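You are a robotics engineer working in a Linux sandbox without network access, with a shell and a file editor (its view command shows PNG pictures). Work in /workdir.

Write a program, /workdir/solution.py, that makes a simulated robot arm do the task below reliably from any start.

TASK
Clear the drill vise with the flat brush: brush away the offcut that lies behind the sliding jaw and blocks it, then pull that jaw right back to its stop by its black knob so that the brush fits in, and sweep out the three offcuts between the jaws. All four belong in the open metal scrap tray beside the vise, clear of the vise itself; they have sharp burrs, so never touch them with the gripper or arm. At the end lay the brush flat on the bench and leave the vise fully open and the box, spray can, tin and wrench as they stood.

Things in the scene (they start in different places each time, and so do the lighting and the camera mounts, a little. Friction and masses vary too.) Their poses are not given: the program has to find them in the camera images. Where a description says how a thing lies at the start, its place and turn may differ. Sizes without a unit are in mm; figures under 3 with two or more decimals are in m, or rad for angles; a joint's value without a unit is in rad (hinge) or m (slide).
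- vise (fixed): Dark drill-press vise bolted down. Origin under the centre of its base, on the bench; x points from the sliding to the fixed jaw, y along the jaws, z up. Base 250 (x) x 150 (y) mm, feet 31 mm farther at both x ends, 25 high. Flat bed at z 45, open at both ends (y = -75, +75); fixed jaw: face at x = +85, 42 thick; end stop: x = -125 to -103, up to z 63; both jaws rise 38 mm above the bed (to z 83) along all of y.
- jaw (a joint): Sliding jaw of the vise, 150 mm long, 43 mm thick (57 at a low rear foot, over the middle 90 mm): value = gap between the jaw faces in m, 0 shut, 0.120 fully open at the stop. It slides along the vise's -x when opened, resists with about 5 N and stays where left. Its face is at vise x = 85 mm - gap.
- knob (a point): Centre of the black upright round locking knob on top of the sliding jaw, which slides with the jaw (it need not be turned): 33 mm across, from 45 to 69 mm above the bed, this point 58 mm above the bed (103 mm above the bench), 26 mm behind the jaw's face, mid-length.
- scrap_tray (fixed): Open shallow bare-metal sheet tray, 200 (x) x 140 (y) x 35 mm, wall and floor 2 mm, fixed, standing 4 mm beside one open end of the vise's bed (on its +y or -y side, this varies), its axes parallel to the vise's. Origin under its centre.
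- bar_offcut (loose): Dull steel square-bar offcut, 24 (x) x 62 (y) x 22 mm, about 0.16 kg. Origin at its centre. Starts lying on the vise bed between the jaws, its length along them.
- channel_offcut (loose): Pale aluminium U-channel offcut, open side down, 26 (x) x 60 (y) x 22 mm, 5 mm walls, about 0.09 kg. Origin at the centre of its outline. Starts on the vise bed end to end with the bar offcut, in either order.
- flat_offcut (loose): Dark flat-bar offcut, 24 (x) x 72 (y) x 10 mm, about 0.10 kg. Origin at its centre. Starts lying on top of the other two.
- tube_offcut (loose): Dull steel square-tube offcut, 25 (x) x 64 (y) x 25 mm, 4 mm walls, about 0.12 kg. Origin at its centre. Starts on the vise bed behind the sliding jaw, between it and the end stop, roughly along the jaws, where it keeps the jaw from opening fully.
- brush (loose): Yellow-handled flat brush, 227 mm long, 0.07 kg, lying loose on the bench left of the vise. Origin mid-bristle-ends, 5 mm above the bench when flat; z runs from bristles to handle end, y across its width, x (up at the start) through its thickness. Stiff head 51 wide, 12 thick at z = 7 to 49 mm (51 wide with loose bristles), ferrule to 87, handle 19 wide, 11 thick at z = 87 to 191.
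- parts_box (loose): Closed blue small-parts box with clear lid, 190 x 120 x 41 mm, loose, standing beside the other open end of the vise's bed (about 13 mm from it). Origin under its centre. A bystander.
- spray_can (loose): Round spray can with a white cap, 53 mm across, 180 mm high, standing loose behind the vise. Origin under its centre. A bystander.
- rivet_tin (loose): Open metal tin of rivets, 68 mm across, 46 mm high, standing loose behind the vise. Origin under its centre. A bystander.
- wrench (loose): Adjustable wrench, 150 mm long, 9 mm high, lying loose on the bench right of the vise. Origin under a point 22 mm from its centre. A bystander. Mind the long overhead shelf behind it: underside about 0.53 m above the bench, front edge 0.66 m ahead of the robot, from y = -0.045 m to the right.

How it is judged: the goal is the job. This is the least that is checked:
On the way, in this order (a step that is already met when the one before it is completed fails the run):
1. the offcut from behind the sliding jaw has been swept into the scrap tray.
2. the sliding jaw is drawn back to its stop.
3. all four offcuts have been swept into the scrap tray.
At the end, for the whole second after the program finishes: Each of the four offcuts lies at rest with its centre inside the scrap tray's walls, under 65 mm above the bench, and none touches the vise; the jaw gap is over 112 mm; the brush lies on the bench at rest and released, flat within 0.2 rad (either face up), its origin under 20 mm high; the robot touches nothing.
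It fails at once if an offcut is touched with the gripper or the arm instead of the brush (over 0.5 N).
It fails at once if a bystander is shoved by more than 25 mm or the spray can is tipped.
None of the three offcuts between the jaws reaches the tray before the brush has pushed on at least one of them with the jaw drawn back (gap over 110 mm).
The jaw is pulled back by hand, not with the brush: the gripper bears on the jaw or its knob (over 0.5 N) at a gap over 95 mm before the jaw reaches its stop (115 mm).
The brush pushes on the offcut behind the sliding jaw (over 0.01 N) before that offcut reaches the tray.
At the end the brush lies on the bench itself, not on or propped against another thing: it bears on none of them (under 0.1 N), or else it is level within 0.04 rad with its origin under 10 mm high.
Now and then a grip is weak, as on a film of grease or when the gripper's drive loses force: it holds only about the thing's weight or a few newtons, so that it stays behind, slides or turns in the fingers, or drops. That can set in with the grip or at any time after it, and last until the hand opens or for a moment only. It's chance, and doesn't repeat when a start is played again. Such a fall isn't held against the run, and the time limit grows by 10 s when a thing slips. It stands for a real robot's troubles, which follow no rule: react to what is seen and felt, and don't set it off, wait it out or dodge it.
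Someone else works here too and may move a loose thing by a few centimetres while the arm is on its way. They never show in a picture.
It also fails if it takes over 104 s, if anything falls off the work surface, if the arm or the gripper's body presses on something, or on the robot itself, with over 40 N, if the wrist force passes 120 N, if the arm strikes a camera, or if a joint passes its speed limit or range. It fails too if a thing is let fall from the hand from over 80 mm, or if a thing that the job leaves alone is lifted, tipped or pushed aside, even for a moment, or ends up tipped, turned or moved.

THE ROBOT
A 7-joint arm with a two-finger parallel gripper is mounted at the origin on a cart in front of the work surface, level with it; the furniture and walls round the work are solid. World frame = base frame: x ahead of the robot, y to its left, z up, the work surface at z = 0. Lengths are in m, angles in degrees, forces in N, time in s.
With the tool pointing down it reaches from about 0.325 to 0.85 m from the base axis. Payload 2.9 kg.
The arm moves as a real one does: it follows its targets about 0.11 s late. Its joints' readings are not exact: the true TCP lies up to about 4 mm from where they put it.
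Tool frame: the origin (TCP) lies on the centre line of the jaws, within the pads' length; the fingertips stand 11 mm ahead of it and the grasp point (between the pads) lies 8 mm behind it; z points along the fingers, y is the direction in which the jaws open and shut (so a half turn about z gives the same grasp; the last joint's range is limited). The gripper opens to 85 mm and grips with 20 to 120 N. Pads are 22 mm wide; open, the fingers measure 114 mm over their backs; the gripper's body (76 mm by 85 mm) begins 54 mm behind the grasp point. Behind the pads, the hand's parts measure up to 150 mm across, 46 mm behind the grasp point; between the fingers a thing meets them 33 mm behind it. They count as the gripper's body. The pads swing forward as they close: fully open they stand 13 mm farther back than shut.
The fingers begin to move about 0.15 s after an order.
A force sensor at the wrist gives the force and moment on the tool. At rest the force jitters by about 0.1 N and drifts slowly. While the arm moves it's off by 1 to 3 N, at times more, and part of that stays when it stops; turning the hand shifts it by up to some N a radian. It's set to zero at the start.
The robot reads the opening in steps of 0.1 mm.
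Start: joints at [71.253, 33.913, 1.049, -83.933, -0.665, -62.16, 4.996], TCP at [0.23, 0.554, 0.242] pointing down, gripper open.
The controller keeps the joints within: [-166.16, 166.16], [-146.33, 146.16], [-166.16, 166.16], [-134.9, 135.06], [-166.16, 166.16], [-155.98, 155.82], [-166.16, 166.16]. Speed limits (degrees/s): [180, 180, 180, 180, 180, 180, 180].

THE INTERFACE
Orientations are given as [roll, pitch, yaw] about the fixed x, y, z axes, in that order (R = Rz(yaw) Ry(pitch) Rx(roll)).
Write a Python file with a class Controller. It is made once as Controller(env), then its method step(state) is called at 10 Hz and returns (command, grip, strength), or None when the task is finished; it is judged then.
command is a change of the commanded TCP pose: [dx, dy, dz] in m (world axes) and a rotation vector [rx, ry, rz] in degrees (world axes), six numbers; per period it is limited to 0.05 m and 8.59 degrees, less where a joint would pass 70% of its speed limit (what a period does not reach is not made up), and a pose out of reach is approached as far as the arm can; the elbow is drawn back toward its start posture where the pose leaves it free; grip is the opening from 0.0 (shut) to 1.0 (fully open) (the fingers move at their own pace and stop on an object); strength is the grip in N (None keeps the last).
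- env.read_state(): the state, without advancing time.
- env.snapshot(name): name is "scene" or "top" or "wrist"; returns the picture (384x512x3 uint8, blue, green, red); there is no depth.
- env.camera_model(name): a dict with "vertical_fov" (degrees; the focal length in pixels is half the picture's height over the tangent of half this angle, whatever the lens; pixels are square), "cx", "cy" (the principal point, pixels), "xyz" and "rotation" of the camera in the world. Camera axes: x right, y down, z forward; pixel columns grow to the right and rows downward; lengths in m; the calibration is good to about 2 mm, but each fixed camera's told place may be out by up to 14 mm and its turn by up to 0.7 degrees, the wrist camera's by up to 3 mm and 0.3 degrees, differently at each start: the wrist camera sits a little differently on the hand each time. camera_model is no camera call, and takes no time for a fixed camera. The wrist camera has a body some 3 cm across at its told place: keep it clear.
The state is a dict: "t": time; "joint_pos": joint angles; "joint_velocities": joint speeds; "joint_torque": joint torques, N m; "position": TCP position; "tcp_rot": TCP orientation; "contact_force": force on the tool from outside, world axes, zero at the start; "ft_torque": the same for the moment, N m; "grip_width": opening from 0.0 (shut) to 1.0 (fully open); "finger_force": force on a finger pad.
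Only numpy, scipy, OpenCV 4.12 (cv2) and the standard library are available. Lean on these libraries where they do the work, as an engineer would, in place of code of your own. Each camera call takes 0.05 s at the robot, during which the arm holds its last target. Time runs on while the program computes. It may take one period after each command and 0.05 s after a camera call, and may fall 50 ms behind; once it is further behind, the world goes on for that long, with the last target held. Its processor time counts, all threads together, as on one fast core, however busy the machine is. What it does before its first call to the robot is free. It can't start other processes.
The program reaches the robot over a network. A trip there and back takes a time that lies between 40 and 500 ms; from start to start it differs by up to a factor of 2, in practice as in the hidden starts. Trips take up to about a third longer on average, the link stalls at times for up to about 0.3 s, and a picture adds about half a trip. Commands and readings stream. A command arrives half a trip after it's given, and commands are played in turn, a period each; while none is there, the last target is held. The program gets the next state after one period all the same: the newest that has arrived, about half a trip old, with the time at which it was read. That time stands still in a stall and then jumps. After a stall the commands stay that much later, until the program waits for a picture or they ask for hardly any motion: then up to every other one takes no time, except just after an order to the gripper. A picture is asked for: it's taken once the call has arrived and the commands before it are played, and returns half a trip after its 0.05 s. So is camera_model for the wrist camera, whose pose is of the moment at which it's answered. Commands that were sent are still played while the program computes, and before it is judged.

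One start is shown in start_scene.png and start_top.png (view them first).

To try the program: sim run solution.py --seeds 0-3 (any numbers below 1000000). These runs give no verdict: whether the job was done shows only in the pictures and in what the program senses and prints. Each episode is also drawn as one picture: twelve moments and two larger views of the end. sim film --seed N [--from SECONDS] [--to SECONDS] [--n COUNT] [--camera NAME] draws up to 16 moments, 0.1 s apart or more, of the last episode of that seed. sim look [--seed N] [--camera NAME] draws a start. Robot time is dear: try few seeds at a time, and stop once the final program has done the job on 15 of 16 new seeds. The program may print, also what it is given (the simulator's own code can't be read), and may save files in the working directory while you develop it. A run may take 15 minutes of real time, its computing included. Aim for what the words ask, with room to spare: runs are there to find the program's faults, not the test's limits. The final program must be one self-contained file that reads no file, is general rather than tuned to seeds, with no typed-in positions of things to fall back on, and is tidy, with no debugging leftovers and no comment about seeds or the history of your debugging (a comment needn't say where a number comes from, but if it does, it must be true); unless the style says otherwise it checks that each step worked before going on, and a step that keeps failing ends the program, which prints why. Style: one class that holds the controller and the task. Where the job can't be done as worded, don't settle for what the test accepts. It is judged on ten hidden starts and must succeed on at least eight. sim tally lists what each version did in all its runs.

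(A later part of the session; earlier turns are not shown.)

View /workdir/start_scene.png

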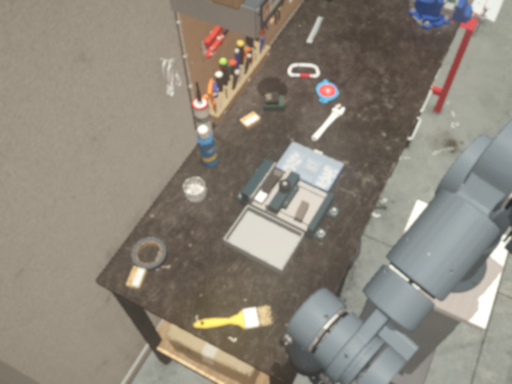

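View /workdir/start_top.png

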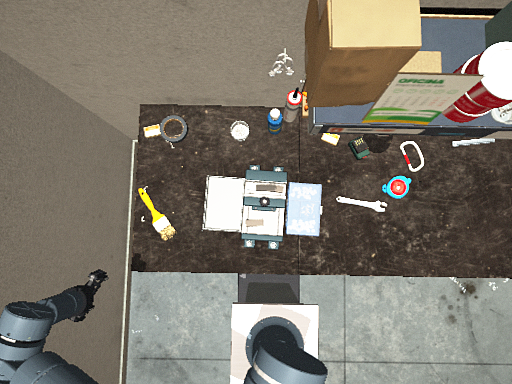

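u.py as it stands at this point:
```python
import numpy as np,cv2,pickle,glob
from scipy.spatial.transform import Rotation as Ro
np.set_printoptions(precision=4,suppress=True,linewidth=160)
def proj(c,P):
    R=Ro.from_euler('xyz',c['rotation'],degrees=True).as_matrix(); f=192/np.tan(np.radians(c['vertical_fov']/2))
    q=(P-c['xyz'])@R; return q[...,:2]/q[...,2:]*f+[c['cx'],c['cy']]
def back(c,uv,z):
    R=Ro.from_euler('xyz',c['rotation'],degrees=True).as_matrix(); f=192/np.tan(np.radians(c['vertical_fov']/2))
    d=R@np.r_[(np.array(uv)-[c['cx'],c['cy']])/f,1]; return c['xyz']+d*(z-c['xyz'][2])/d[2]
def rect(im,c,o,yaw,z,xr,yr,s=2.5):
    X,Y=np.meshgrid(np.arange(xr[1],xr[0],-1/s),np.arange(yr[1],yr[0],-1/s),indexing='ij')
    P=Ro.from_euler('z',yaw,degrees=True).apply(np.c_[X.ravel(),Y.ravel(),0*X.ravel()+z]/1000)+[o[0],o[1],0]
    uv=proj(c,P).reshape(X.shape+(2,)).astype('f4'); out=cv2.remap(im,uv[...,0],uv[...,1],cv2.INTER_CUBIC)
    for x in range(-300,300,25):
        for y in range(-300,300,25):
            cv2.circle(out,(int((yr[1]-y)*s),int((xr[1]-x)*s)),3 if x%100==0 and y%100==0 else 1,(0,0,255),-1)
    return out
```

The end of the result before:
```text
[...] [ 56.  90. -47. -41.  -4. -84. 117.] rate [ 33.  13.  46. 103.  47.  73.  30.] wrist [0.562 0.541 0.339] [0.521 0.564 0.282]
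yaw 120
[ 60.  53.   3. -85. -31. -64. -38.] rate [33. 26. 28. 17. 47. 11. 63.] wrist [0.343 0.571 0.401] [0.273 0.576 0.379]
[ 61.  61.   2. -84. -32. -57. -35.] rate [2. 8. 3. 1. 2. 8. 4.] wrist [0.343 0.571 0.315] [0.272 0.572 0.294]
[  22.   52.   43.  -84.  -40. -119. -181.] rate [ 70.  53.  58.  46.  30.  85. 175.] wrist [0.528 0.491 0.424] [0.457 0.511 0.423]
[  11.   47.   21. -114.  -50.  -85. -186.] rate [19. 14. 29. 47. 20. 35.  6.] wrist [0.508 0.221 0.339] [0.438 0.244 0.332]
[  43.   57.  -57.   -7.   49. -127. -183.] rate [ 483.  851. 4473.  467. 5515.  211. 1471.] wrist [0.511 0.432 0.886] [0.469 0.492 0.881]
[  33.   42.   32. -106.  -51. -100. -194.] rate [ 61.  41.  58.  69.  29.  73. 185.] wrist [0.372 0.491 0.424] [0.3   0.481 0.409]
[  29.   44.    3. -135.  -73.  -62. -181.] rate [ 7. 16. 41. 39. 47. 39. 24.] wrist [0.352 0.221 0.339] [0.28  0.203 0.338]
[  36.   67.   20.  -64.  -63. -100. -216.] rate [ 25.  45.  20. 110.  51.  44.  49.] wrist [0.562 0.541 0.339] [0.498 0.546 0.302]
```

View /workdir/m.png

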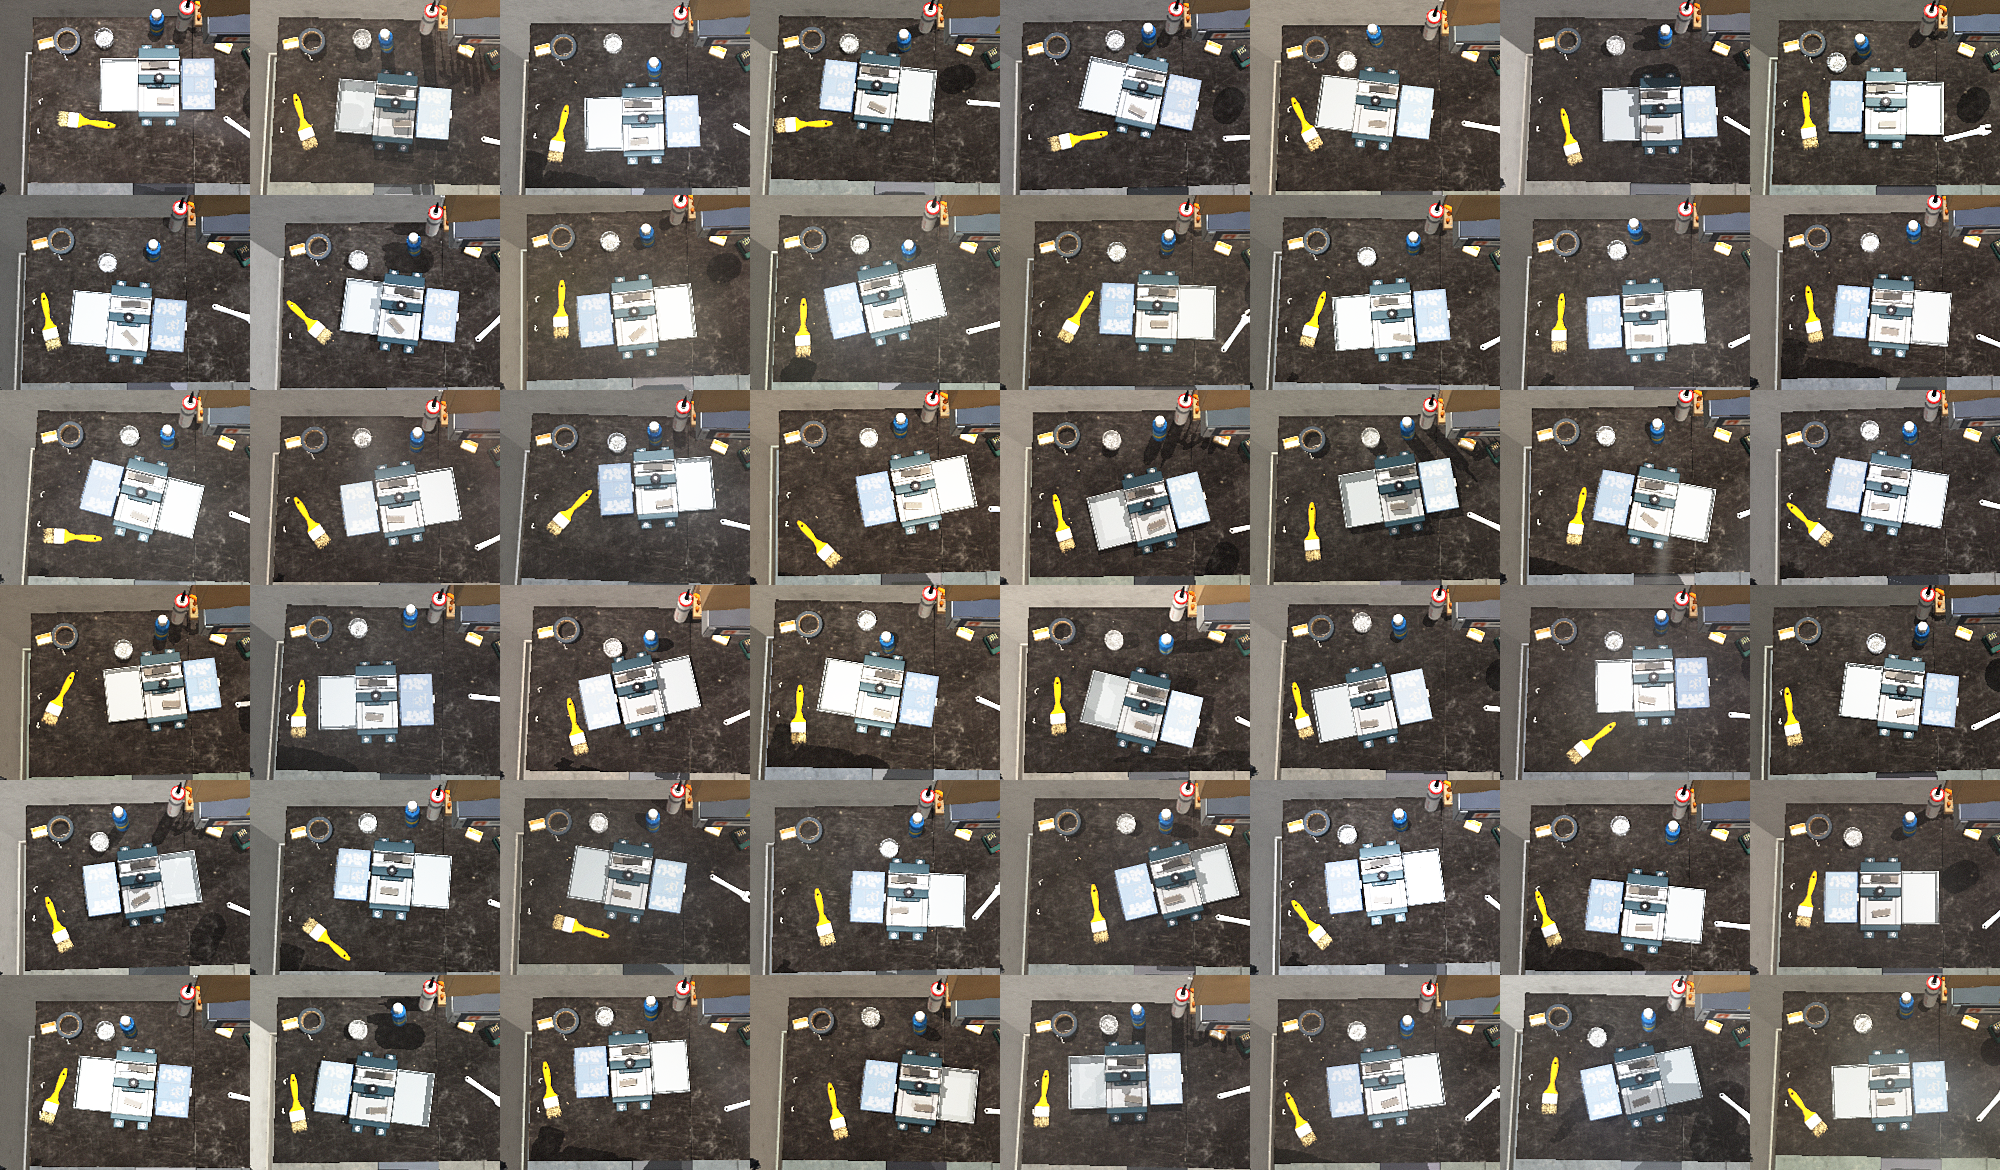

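```bash
cd /workdir; cat > rng.py <<'E'
from u import *
log,sh=pickle.load(open(sorted(glob.glob('d/probe*'))[0],'rb'))
c=sh[0][2]; ref=cv2.imread('pics/look_1.png')
sift=cv2.SIFT_create(contrastThreshold=0.01)
def feat(im):
    g=cv2.resize(cv2.cvtColor(im,6),None,fx=2,fy=2); g=cv2.createCLAHE(4).apply(g); m=np.zeros_like(g); m[200:570,240:]=1; m[280:520,380:700]=0;m[:290,600:]=0
    return sift.detectAndCompute(g,m)
k0,d0=feat(ref)
T=np.zeros((100,66),'f4')
def box(x0,x1,y0,y1,v): T[int((150-x1)/3):int((150-x0)/3),int((99-y1)/3):int((99-y0)/3)]=v
T[:]=-.4;box(90,127,-75,75,1);box(-125,-103,-75,75,1);box(-6,26,-75,75,1);box(-100,-25,-75,75,-.6)
out=[]
for s,i in enumerate([1,2,3,4]+list(range(7,75))):
    im=cv2.imread(f'pics/look_{i}.png');k,d=feat(im)
    m=cv2.BFMatcher(crossCheck=True).match(d,d0)
    H,inl=cv2.estimateAffinePartial2D(np.float32([k[x.queryIdx].pt for x in m])/2,np.float32([k0[x.trainIdx].pt for x in m])/2,ransacReprojThreshold=1.5)
    w=cv2.warpAffine(im,H,(512,384)).astype('f4');B,G,R=cv2.split(w)
    t=(((np.minimum(G,B)-R)/(G+10)>.12)&(B<1.3*G)&(G<185)).astype('f4')
    best=(-1e9,)
    for yaw in range(-30,31,2):
        X,Y=np.meshgrid(np.arange(300,-300,-3),np.arange(300,-300,-3),indexing='ij');Rz=Ro.from_euler('z',yaw,degrees=True)
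        P=Rz.apply(np.c_[X.ravel(),Y.ravel(),0*X.ravel()+75]/1000)+[.55,.1,0]
        uv=proj(c,P).reshape(X.shape+(2,)).astype('f4');r=cv2.matchTemplate(cv2.remap(t,uv[...,0],uv[...,1],1),T,cv2.TM_CCORR)
        _,v,_,l=cv2.minMaxLoc(r)
        if v>best[0]: best=(v,yaw,*(Rz.apply([.15-l[1]*.003,.201-l[0]*.003,0])+[.55,.1,0])[:2])
    out.append(best);print(s,inl.sum(),np.array(best))
out=np.array(out);print(out.min(0),out.max(0))
E
python3 rng.py
```

```text
0 5064 [1162.2632  -14.        0.5224    0.076 ]
1 854 [1105.9087   12.        0.5704    0.1197]
2 906 [1156.3552  -12.        0.5529    0.1423]
3 979 [820.8041   2.       0.5154   0.0598]
4 970 [1141.7291  -12.        0.5257    0.0868]
5 1082 [1065.844    -6.        0.5613    0.1501]
6 864 [1105.8306   -4.        0.5066    0.1241]
7 706 [1060.9067   -8.        0.5894    0.1217]
8 1040 [856.1652   8.       0.5091   0.0458]
9 951 [1134.1251    8.        0.5045    0.0573]
10 694 [1015.0605  -10.        0.5962    0.1375]
11 1038 [1120.813   -14.        0.5682    0.0986]
12 995 [1141.1232  -10.        0.5404    0.1321]
13 735 [1079.5454   -4.        0.56      0.1564]
14 1000 [1201.8999   10.        0.5662    0.112 ]
15 896 [797.3484 -14.       0.475    0.1342]
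16 995 [1162.764    -4.        0.575     0.1133]
17 887 [393.0283  -4.       0.5806   0.1069]
18 902 [1175.3713  -12.        0.5222    0.0415]
19 942 [1101.8054  -14.        0.6133    0.0811]
20 543 [1173.937    0.       0.499    0.139]
21 969 [1095.9077  -12.        0.5245    0.0809]
22 1131 [1154.0005    4.        0.5764    0.0237]
23 701 [1121.5884  -12.        0.5688    0.1451]
24 944 [1064.136    0.       0.634    0.049]
25 774 [1130.7673   -4.        0.5449    0.0703]
26 962 [1058.6665    2.        0.5112    0.0926]
27 910 [1120.2708   -6.        0.6114    0.1388]
28 968 [1087.9153  -14.        0.6097    0.0789]
29 1042 [1118.302    -8.        0.577     0.1629]
30 876 [1135.9858    2.        0.5282    0.0362]
31 951 [632.684   -4.       0.554    0.1148]
32 1032 [1159.2432   -6.        0.4935    0.1361]
33 848 [1163.1904   -8.        0.5534    0.0813]
34 841 [368.1927   4.       0.4972   0.1234]
35 1009 [1055.276    12.        0.5668    0.122 ]
36 945 [1104.0676   -4.        0.5443    0.0613]
37 1242 [1133.8748    6.        0.5109    0.0989]
38 934 [1133.3552    4.        0.5109    0.1003]
39 895 [1168.5964   -6.        0.5005    0.1173]
40 795 [981.8257 -14.       0.5645   0.1211]
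41 837 [744.632    8.       0.5635   0.0686]
42 872 [1021.9431    4.        0.623     0.045 ]
43 1023 [911.9388   8.       0.5714   0.0121]
44 979 [1131.4313   14.        0.5143    0.0818]
45 991 [1149.7957    8.        0.5974    0.0643]
46 981 [1075.4839  -12.        0.519     0.0698]
47 803 [1148.1172  -12.        0.5751    0.1315]
48 966 [1110.6801    4.        0.5856    0.0213]
49 897 [1167.6045    4.        0.5334    0.165 ]
50 1106 [1114.9988   14.        0.5617    0.1153]
51 914 [1019.3539   -8.        0.544     0.122 ]
52 951 [1168.8716  -14.        0.4976    0.0883]
53 745 [1146.707    12.        0.5072    0.186 ]
54 868 [551.8138   2.       0.5999   0.0477]
55 828 [1091.4261   -8.        0.5484    0.0457]
56 973 [1153.7841    6.        0.5814    0.0882]
57 934 [1175.0027   -4.        0.6173    0.1163]
58 721 [1130.6276   -8.        0.5805    0.123 ]
59 994 [1123.7144   -4.        0.5326    0.023 ]
60 817 [1162.5344   14.        0.5747   -0.0113]
61 899 [438.4158   6.       0.5728   0.1416]
62 1029 [1176.2802   -6.        0.4888    0.0914]
63 939 [1105.806    0.       0.532    0.154]
64 969 [855.231   -6.       0.561    0.1471]
65 1007 [1135.6897   -8.        0.5248    0.1581]
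66 875 [1139.9023    2.        0.6114    0.1472]
67 736 [1176.9653   -6.        0.5326    0.0204]
68 804 [1164.1823    4.        0.5888    0.1478]
69 940 [1110.9402    6.        0.5544    0.1155]
70 724 [1144.6971   12.        0.555     0.0765]
71 798 [499.8723   4.       0.5224   0.1071]
[368.1927 -14.       0.475   -0.0113] [1201.8999   14.        0.634     0.186 ]
```

```bash
cd /workdir; cat > exp1.py <<'E'
import numpy as np, cv2, pickle, time
from types import SimpleNamespace as NS
from scipy.spatial.transform import Rotation as Ro
np.set_printoptions(precision=4,suppress=True,linewidth=160)
def T(yaw,tilt): return Ro.from_euler('ZXY',[yaw,180,tilt],degrees=True)
def Rz(y): return Ro.from_euler('z',y,degrees=True)
def proj(v,P):
    q=(P-v.t)@v.R; return q[...,:2]/q[...,2:]*v.f+v.c
def back(v,uv,z):
    d=np.c_[(uv-v.c)/v.f,np.ones(len(uv))]@v.R.T; return v.t+d*(z-v.t[2])/d[:,2:]
def rect(v,im,o,yaw,z,n,step):
    g=(np.arange(n)-(n-1)/2)*step; X,Y=np.meshgrid(g,g,indexing='ij')
    P=np.dstack([X,Y,0*X])@Rz(yaw).as_matrix().T+[o[0],o[1],z]
    return cv2.remap(im,proj(v,P).astype('f4'),None,1)
def vise(v,o,yaws,n):
    im=v.im.astype('f4'); d=rect(v,im,o,0,0,100,.005).reshape(-1,3); 
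    B,G,R=cv2.split(im); tl=(np.minimum(G,B)-R)/(G+10); tl[B>1.4*G]=0; tl=np.clip(tl,-.0,.3)*(G<190)
    g=(np.arange(101)-50)*3;X,Y=np.meshgrid(g,g,indexing='ij');y=abs(Y)<75
    Tm=(y&(((X>89)&(X<127))|((X>-125)&(X<-103))|((X>-7)&(X<26)))).astype('f4')[:,17:-17]
    best=(-1,)
    for yaw in yaws:
        r=cv2.matchTemplate(rect(v,tl,o,yaw,.075,n,.003),Tm,cv2.TM_CCOEFF);_,s,_,l=cv2.minMaxLoc(r)
        if s>best[0]: best=(s,yaw,Rz(yaw).apply([(l[1]+50-(n-1)/2)*.003,(l[0]+33-(n-1)/2)*.003,0])+[o[0],o[1],0])
    return best
def brush(v):
    h=cv2.cvtColor(v.im,cv2.COLOR_BGR2HSV);m=cv2.inRange(h,(20,120,90),(36,255,255))
    n,lab,st,_=cv2.connectedComponentsWithStats(m);best=None
    for i in range(1,n):
        if st[i,4]<60: continue
        P=back(v,np.argwhere(lab==i)[:,::-1].astype(float),.008)[:,:2];c=P.mean(0);a=np.linalg.svd(P-c,full_matrices=False)[2][0];s=(P-c)@a
        if (s**3).mean()<0: a=-a;s=-s
        L=np.ptp(s); print('yellow',st[i,4],L,c)
        if .11<L<.2 and (best is None or st[i,4]>best[0]): best=(st[i,4],c+a*(s.max()-.227),np.degrees(np.arctan2(a[1],a[0])))
    return best[1],(best[2]+160)%360-160
class Controller:
    def __init__(s,env):
        s.env=env; s.g=s.run(); s.log=[]; s.shots=[]; s.grip=1.0; s.N=None; s.mount=None
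    def step(s,st):
        s.st=st; s.log.append(st)
        try: return next(s.g)
        except StopIteration:
            pickle.dump((s.log,s.shots),open('d/e1_%d.pkl'%int(time.time()*1000),'wb')); return None
    def shot(s,n):
        im=s.env.snapshot(n); st=s.env.read_state(); c=s.env.camera_model(n); s.shots.append((n,im,c,st))
        if n=='wrist':
            e=s.now(st); print('sync',st['t'],e-s.p)
            if s.mount is None: s.p=e;s.mount=1
        return NS(im=im,R=Ro.from_euler('xyz',c['rotation'],degrees=True).as_matrix(),t=c['xyz'],f=192/np.tan(np.radians(c['vertical_fov']/2)),c=np.array([c['cx'],c['cy']]))
    def now(s,st):
        a=(Ro.from_euler('xyz',st['tcp_rot'],degrees=True)*T(0,0)).as_euler('ZYX',degrees=True); return np.r_[st['position'],a[0],-a[1]]
    def send(s,p):
        c=np.r_[p[:3]-s.p[:3],(T(*p[3:])*T(*s.p[3:]).inv()).as_rotvec(degrees=True)];s.p=p;return c,s.grip,s.N
    def wait(s,n):
        for i in range(n): yield s.send(s.p)
    def move(s,*W,v=.3):
        pts=[s.p]
        for w in W:
            w=np.array(w,float);d=w-pts[-1];n=int(np.ceil(10*max(np.linalg.norm(d[:3])/v,np.linalg.norm(d[3:])/60,.01)));pts+=list(np.linspace(pts[-1],w,n+1)[1:])
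        k=np.array([1,2,3,2,1])/9;P=np.array([pts[0]]*3+pts+[pts[-1]]*4)
        for i in range(len(P)-4): yield s.send(k@P[i:i+5])
    def touch(s,lim,v=.0005,nmax=60):
        f0=np.mean([x['contact_force'] for x in s.log[-3:]],0);m0=s.st['ft_torque']
        for i in range(nmax):
            f=s.st['contact_force']-f0; print('  %.2f cmd %.1f z %.1f'%(s.st['t'],s.p[2]*1e3,s.st['position'][2]*1e3),f.round(1),(s.st['ft_torque']-m0).round(2))
            if f[2]>lim: break
            yield s.send(s.p-[0,0,v,0,0])
        for i in range(10):
            yield s.send(s.p+[0,0,v*2*(i>3),0,0]);f=s.st['contact_force']-f0;print('  + %.2f cmd %.1f z %.1f'%(s.st['t'],s.p[2]*1e3,s.st['position'][2]*1e3),f.round(1),(s.st['ft_torque']-m0).round(2))
    def run(s):
        s.p=s.now(s.st); top=s.shot('top')
        sc,yaw,o=vise(top,(.55,.1),range(-30,31,3),200); b,h=brush(top); print(sc,yaw,o,b,h)
        s.grip=.55
        yield from s.move(np.r_[o+Rz(yaw).apply([-.05,0,.25]),yaw,-8]); yield from s.wait(5)
        sc,yaw,o=vise(s.shot('wrist'),o,np.arange(yaw-4,yaw+4.1,.5),130); print(sc,yaw,o)
        a=Rz(h).apply([1,0,0]); b=np.r_[b,0]
        yield from s.move(np.r_[b+a*.1+[0,0,.16],h,-8]); yield from s.wait(5)
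        b,h=brush(s.shot('wrist'));a=Rz(h).apply([1,0,0]); b=np.r_[b,0];print(b,h)
        R=T(h,-35);G=b+a*.125
        p=G+R.apply([0,0,.008])+[0,0,.023]
        yield from s.move(np.r_[p+[0,0,.05],h,-35],np.r_[p+[0,0,.007],h,-35],v=.2); yield from s.wait(6); s.shot('wrist')
        yield from s.touch(3,.0004)
        s.grip=0;s.N=80
        for i in range(10):
            yield s.send(s.p); print(s.st['grip_width']*85,s.st['finger_force'],s.st['contact_force'],s.st['position'])
        s.shot('wrist')
        tip=R.inv().apply(b+[0,0,.005]-s.p[:3]); print('tip',tip)
        yield from s.move(s.p+[0,0,.12,0,0]); yield from s.wait(3); s.shot('wrist')
        def at(x,y,z): return np.r_[o+Rz(yaw).apply([x,y,z])-T(yaw-90,33).apply(tip),yaw-90,33]
        side=1 if rect(top,top.im.astype('f4'),o+Rz(yaw).apply([0,.15,0]),yaw,.04,20,.004).mean((0,1))@[1,0,-1]<20 else -1
        yield from s.move(at(-.062,-side*.062,.14),at(-.062,-side*.062,.058),v=.25); yield from s.wait(6); s.shot('wrist');s.shot('scene')
        yield from s.touch(4,.0005)
        s.shot('wrist')
        z=.047
        yield from s.move(at(-.062,-side*.062,z),at(-.062,side*.11,z),v=.06); yield from s.wait(3)
        yield from s.move(s.p+[0,0,.08,0,0]);yield from s.wait(3); s.shot('wrist'); s.shot('top')
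E
sim run exp1.py --seeds 1
```

```text
seed 1: ran (35.77 s, 0.15 s of it while the program computed)
  peaks (forces smoothed over 0.04 s; joint_speed as a share of its limit): {'wrist_N': 33.81, 'joint_speed': 0.31}
  printed:
    yellow 161 0.25367512721309476 [ 0.8345 -0.441 ]
    yellow 233 0.13842948100302185 [0.4491 0.4897]
    206.18141174316406 12 [0.5583 0.1401 0.    ] [0.3366 0.3924] 40.85438501496216
    sync 3.075 [ 0.0041  0.0036  0.0015 -0.0276  0.444 ]
    51.018741607666016 13.5 [0.5717 0.1294 0.    ]
    sync 5.5417 [-0.0015 -0.0017  0.0008 -0.0896 -0.0825]
    yellow 3852 0.14250554737718626 [0.4566 0.4802]
    [0.5755 0.5836 0.    ] -138.98341034094946
    sync 10.2583 [-0.0041  0.0096  0.0026 -0.0989 -0.2004]
      10.06 cmd 23.4 z 26.7 [-0.   0.1 -0.1] [0. 0. 0.]
      10.48 cmd 23.0 z 24.6 [0.4 0.1 0.1] [ 0.02 -0.01  0.  ]
      10.58 cmd 22.6 z 24.7 [ 0.1  0.5 -0.4] [ 0.01 -0.    0.  ]
      10.68 cmd 22.2 z 24.9 [0.3 0.1 0.1] [ 0.03 -0.04 -0.02]
      10.79 cmd 21.8 z 23.5 [ 0.1  0.3 -0.1] [ 0.02 -0.02 -0.01]
      10.88 cmd 21.4 z 22.8 [ 0.2  0.2 -0.1] [ 0.02 -0.   -0.02]
      10.98 cmd 21.0 z 22.4 [ 0.3  0.1 -0. ] [ 0.02 -0.   -0.01]
      11.07 cmd 20.6 z 22.2 [0.2 0.1 0. ] [ 0.02 -0.01 -0.01]
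      11.18 cmd 20.2 z 21.9 [ 0.3  0.2 -0.1] [ 0.02 -0.   -0.01]
      11.28 cmd 19.8 z 21.5 [ 0.2  0.2 -0.1] [ 0.02  0.01 -0.01]
      11.38 cmd 19.4 z 21.2 [ 0.6  0.1 -0.1] [ 0.01 -0.01 -0.02]
      11.47 cmd 19.0 z 20.8 [ 0.3 -0.1 -0.3] [ 0.02 -0.01 -0.01]
      11.58 cmd 18.6 z 20.4 [ 0.4  0.  -0.1] [ 0.02 -0.   -0.01]
      11.68 cmd 18.2 z 20.0 [ 0.2 -0.2 -0.3] [ 0.02  0.   -0.01]
      11.78 cmd 17.8 z 19.6 [ 0.4  0.1 -0.2] [ 0.03  0.   -0.01]
      11.88 cmd 17.4 z 19.2 [ 0.1  0.1 -0.1] [ 0.01 -0.01 -0.01]
      11.98 cmd 17.0 z 18.8 [ 0.4 -0.2 -0.2] [ 0.01 -0.   -0.01]
      12.08 cmd 16.6 z 18.4 [ 0.4 -0.2 -0.3] [ 0.    0.01 -0.01]
      12.18 cmd 16.2 z 18.0 [ 0.2 -0.1 -0.1] [0.03 0.   0.  ]
      12.28 cmd 15.8 z 17.6 [ 0.3 -0.  -0.1] [ 0.03  0.01 -0.01]
      12.38 cmd 15.4 z 17.2 [ 0.2 -0.1 -0.1] [ 0.01 -0.01 -0.01]
      12.48 cmd 15.0 z 16.8 [-0.  -0.   0.1] [ 0.02  0.01 -0.01]
      12.59 cmd 14.6 z 16.4 [0.3 0.3 0.1] [ 0.02  0.   -0.01]
      12.68 cmd 14.2 z 16.1 [0.1 0.1 0.2] [ 0.02  0.01 -0.03]
      12.78 cmd 13.8 z 15.7 [-0.   0.1  0.1] [ 0.03 -0.   -0.  ]
      12.88 cmd 13.4 z 15.4 [0.2 0.1 0.1] [ 0.02  0.01 -0.01]
      12.97 cmd 13.0 z 15.1 [0.2 0.  0.1] [ 0.03 -0.01 -0.  ]
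      13.08 cmd 12.6 z 14.7 [0.  0.2 0.2] [ 0.01 -0.01 -0.  ]
      13.19 cmd 12.2 z 14.4 [ 0.1  0.1 -0. ] [ 0.02 -0.   -0.  ]
      13.28 cmd 11.8 z 14.0 [0.2 0.3 0.1] [ 0.02  0.02 -0.01]
      13.38 cmd 11.4 z 13.7 [0.1 0.3 0. ] [ 0.03  0.01 -0.01]
      13.49 cmd 11.0 z 13.2 [ 0.1 -0.   0.1] [ 0.02 -0.   -0.02]
      13.58 cmd 10.6 z 12.5 [-0.3  0.1 -0.1] [0.03 0.02 0.01]
      13.67 cmd 10.2 z 12.2 [-0.3 -0.7  2. ] [ 0.03 -0.04 -0.03]
      13.79 cmd 9.8 z 12.1 [-2.1 -3.1  6.5] [-0.05 -0.15 -0.11]
      + 13.88 cmd 9.8 z 12.0 [-3.7 -5.  10.5] [-0.07 -0.21 -0.15]
      + 13.99 cmd 9.8 z 11.9 [-5.4 -6.6 14.4] [-0.05 -0.23 -0.15]
      + 14.08 cmd 9.8 z 11.9 [-5.9 -6.7 15. ] [-0.04 -0.21 -0.14]
      + 14.18 cmd 9.8 z 11.9 [-5.8 -6.9 15.2] [-0.06 -0.23 -0.14]
      + 14.28 cmd 10.6 z 11.9 [-5.9 -6.7 14.9] [-0.06 -0.21 -0.14]
      + 14.39 cmd 11.4 z 11.9 [-5.8 -6.8 14.9] [-0.06 -0.23 -0.15]
      + 14.48 cmd 12.2 z 11.9 [-6.  -6.7 14.9] [-0.08 -0.23 -0.15]
      + 14.59 cmd 13.0 z 11.9 [-5.9 -6.8 14.9] [-0.07 -0.23 -0.13]
      + 14.69 cmd 13.8 z 11.9 [-5.9 -7.  14.8] [-0.08 -0.23 -0.14]
      + 14.78 cmd 14.6 z 11.9 [-5.9 -6.9 15. ] [-0.08 -0.23 -0.14]
    46.791803278688526 7.558434493839741 [-7.0862 -5.4043 15.3153] [0.4821 0.5043 0.0119]
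    46.791803278688526 7.557453587651253 [-7.0746 -5.3003 15.3039] [0.4821 0.5043 0.0119]
    43.44953161592506 9.52034879475832 [-6.9304 -5.0444 19.3989] [0.4825 0.5045 0.0122]
    30.08044496487119 12.355633508723258 [-5.9509 -3.0067 24.6975] [0.4835 0.5055 0.0134]
    17.87388758782201 83.10737899155356 [-5.2328 -3.788  27.4752] [0.4841 0.5056 0.0141]
    17.87388758782201 83.54589241440408 [-7.0784 -5.1031 33.3859] [0.4842 0.5056 0.0141]
    17.87388758782201 83.39749767794274 [-7.0236 -4.8714 32.6079] [0.4842 0.5056 0.0141]
    17.87388758782201 83.36750886286609 [-7.4217 -4.547  32.5099] [0.4842 0.5056 0.0141]
    17.87388758782201 83.38075296487659 [-7.2808 -4.6541 32.6105] [0.4842 0.5056 0.0141]
    17.87388758782201 83.38069801800884 [-7.3937 -4.7265 32.4746] [0.4842 0.5056 0.0141]
    sync 16.0 [-0.0004  0.001  -0.0006  0.0227 -0.4877]
    tip [-0.0931 -0.      0.077 ]
    sync 17.4167 [-0.0022 -0.0021 -0.0014  0.0206  0.0923]
    sync 21.2417 [-0.0022 -0.0014  0.0009  0.0288  0.0102]
      21.02 cmd 173.3 z 175.6 [0.3 0.1 0.1] [0. 0. 0.]
      21.67 cmd 172.8 z 173.9 [ 0.   0.2 -0. ] [-0.    0.01 -0.01]
      21.77 cmd 172.3 z 173.8 [0.1 0.2 0. ] [-0.    0.01  0.01]
      21.86 cmd 171.8 z 173.8 [0.2 0.2 0.4] [-0.02  0.   -0.01]
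      21.96 cmd 171.3 z 172.9 [-0.   0.3 -0.3] [ 0.03  0.01 -0.02]
      22.06 cmd 170.8 z 172.1 [ 0.1  0.2 -0.4] [ 0.01  0.02 -0.  ]
      22.15 cmd 170.3 z 171.6 [ 0.1  0.3 -0.2] [-0.01 -0.    0.01]
      22.25 cmd 169.8 z 171.1 [ 0.3  0.3 -0.1] [-0.    0.02 -0.01]
      22.37 cmd 169.3 z 170.5 [-0.   0.3 -0.1] [ 0.01  0.01 -0.01]
      22.46 cmd 168.8 z 170.3 [ 0.5  0.2 -0.1] [ 0.01 -0.01  0.  ]
      22.57 cmd 168.3 z 170.0 [ 0.2  0.5 -0.1] [ 0.02  0.01 -0.01]
      22.66 cmd 167.8 z 169.6 [0.  0.2 0. ] [ 0.01  0.02 -0.01]
      22.76 cmd 167.3 z 169.1 [0.1 0.2 0.1] [-0.    0.02 -0.01]
      22.85 cmd 166.8 z 168.7 [ 0.2  0.3 -0.1] [-0.01  0.02 -0.01]
      22.96 cmd 166.3 z 168.2 [0.1 0.5 0.2] [-0.    0.01 -0.01]
      23.07 cmd 165.8 z 167.6 [ 0.1  0.6 -0.1] [ 0.    0.01 -0.02]
      23.16 cmd 165.3 z 167.2 [0.1 0.3 0. ] [-0.01  0.02 -0.02]
      23.27 cmd 164.8 z 166.6 [ 0.1  0.5 -0. ] [-0.    0.02 -0.  ]
      23.35 cmd 164.3 z 166.2 [-0.1  0.3  0.1] [-0.   -0.   -0.02]
      23.46 cmd 163.8 z 165.7 [ 0.   0.5 -0. ] [ 0.    0.02 -0.  ]
      23.57 cmd 163.3 z 165.1 [-0.1  0.5 -0.1] [-0.01  0.01  0.  ]
      23.67 cmd 162.8 z 164.6 [-0.   0.3 -0. ] [-0.01  0.03 -0.02]
      23.76 cmd 162.3 z 164.2 [0.1 0.4 0. ] [ 0.01  0.   -0.01]
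      23.86 cmd 161.8 z 163.7 [-0.   0.5  0. ] [ 0.01  0.02 -0.01]
      23.96 cmd 161.3 z 163.2 [ 0.3  0.5 -0.2] [0.01 0.   0.  ]
      24.04 cmd 160.8 z 162.8 [ 0.2  0.5 -0.2] [ 0.01  0.01 -0.02]
      24.15 cmd 160.3 z 162.2 [ 0.1  0.3 -0.1] [-0.01  0.02 -0.02]
      24.26 cmd 159.8 z 161.7 [ 0.1  0.3 -0. ] [ 0.    0.01 -0.01]
      24.36 cmd 159.3 z 161.2 [ 0.1  0.2 -0.2] [-0.    0.02 -0.01]
      24.47 cmd 158.8 z 160.7 [ 0.   0.4 -0. ] [ 0.    0.01 -0.02]
      24.56 cmd 158.3 z 160.2 [-0.1  0.4 -0.2] [ 0.01  0.03 -0.  ]
      24.66 cmd 157.8 z 159.7 [ 0.1  0.4 -0.3] [-0.01  0.01 -0.01]
      24.77 cmd 157.3 z 159.2 [ 0.3  0.3 -0.2] [ 0.01  0.   -0.01]
      24.85 cmd 156.8 z 158.8 [0.3 0.3 0. ] [0.01 0.01 0.  ]
      24.95 cmd 156.3 z 158.3 [ 0.1  0.4 -0.2] [-0.  0.  0.]
      25.06 cmd 155.8 z 157.7 [ 0.1  0.4 -0.2] [-0.01  0.01 -0.01]
      25.14 cmd 155.3 z 157.3 [0.3 0.4 0.1] [ 0.01 -0.   -0.01]
      25.25 cmd 154.8 z 156.8 [ 0.2  0.4 -0. ] [-0.01  0.01  0.  ]
      25.35 cmd 154.3 z 156.3 [ 0.1  0.3 -0.1] [ 0.01  0.01 -0.01]
      25.46 cmd 153.8 z 155.7 [ 0.1  0.3 -0.1] [ 0.    0.02 -0.01]
      25.57 cmd 153.3 z 155.2 [ 0.1  0.4 -0.1] [-0.    0.02 -0.  ]
      25.66 cmd 152.8 z 154.7 [ 0.1  0.3 -0.2] [ 0.    0.01 -0.01]
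      25.76 cmd 152.3 z 154.2 [ 0.2  0.3 -0.1] [ 0.01  0.02 -0.01]
      25.86 cmd 151.8 z 153.7 [ 0.2  0.5 -0.1] [-0.01  0.02 -0.01]
      25.96 cmd 151.3 z 153.2 [ 0.2  0.4 -0.1] [ 0.    0.01 -0.  ]
      26.06 cmd 150.8 z 152.7 [ 0.6  0.2 -0.2] [-0.01  0.02  0.  ]
      26.16 cmd 150.3 z 152.2 [ 0.2  0.2 -0.2] [-0.01  0.02 -0.01]
      26.26 cmd 149.8 z 151.7 [ 0.3  0.4 -0.3] [0.01 0.   0.  ]
      26.34 cmd 149.3 z 151.3 [ 0.3  0.4 -0.2] [0.02 0.01 0.01]
      26.45 cmd 148.8 z 150.8 [ 0.   0.3 -0.3] [-0.01  0.02  0.01]
      26.56 cmd 148.3 z 150.2 [ 0.   0.2 -0.4] [ 0.    0.02 -0.02]
      26.66 cmd 147.8 z 149.7 [ 0.2  0.2 -0.2] [ 0.    0.02 -0.02]
      26.77 cmd 147.3 z 149.2 [0.1 0.1 0.1] [-0.    0.   -0.01]
      26.80 cmd 146.8 z 149.0 [-0.1  0.1 -0. ] [ 0.    0.02 -0.01]
      26.97 cmd 146.3 z 148.2 [ 0.   0.3 -0.2] [ 0.01  0.01 -0.01]
      27.06 cmd 145.8 z 148.0 [ 0.1  0.4 -0.2] [-0.01  0.02 -0.01]
      27.17 cmd 145.3 z 147.8 [ 0.2  0.2 -0.1] [ 0.    0.01 -0.02]
      27.26 cmd 144.8 z 147.4 [-0.   0.1 -0.2] [ 0.01  0.02 -0.  ]
      27.36 cmd 144.3 z 146.8 [ 0.   0.2 -0.2] [ 0.01  0.02 -0.01]
      27.47 cmd 143.8 z 146.2 [-0.1  0.3 -0.4] [ 0.01  0.01 -0.01]
      + 27.67 cmd 143.3 z 145.2 [ 0.1  0.1 -0.1] [ 0.01  0.01 -0.  ]
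      + 27.76 cmd 143.3 z 144.7 [-0.1  0.2 -0.1] [ 0.01  0.02 -0.02]
      + 27.85 cmd 143.3 z 144.3 [-0.   0.5 -0.1] [-0.    0.02 -0.01]
      + 27.96 cmd 143.3 z 143.9 [ 0.1  0.5 -0. ] [-0.01  0.01 -0.02]
      + 28.06 cmd 144.3 z 144.0 [ 0.1  0.4 -0.2] [-0.01  0.02 -0.01]
      + 28.16 cmd 145.3 z 144.2 [ 0.2  0.6 -0.2] [ 0.01  0.01 -0.01]
      + 28.26 cmd 146.3 z 144.3 [ 0.   0.3 -0.2] [ 0.01  0.01 -0.01]
      + 28.35 cmd 147.3 z 144.4 [ 0.3  0.3 -0.3] [-0.    0.   -0.02]
      + 28.46 cmd 148.3 z 144.4 [ 0.2  0.2 -0.3] [ 0.    0.02 -0.01]
      + 28.56 cmd 149.3 z 144.5 [ 0.2  0.1 -0.3] [-0.01  0.01 -0.01]
    sync 28.8833 [-0.0019 -0.001  -0.0018  0.1268 -0.0218]
    sync 34.1083 [-0.0022 -0.0007  0.      0.0873 -0.0175]
seed 1 drawn, picture: /workdir/pics/film_2_1.png
1 run
```

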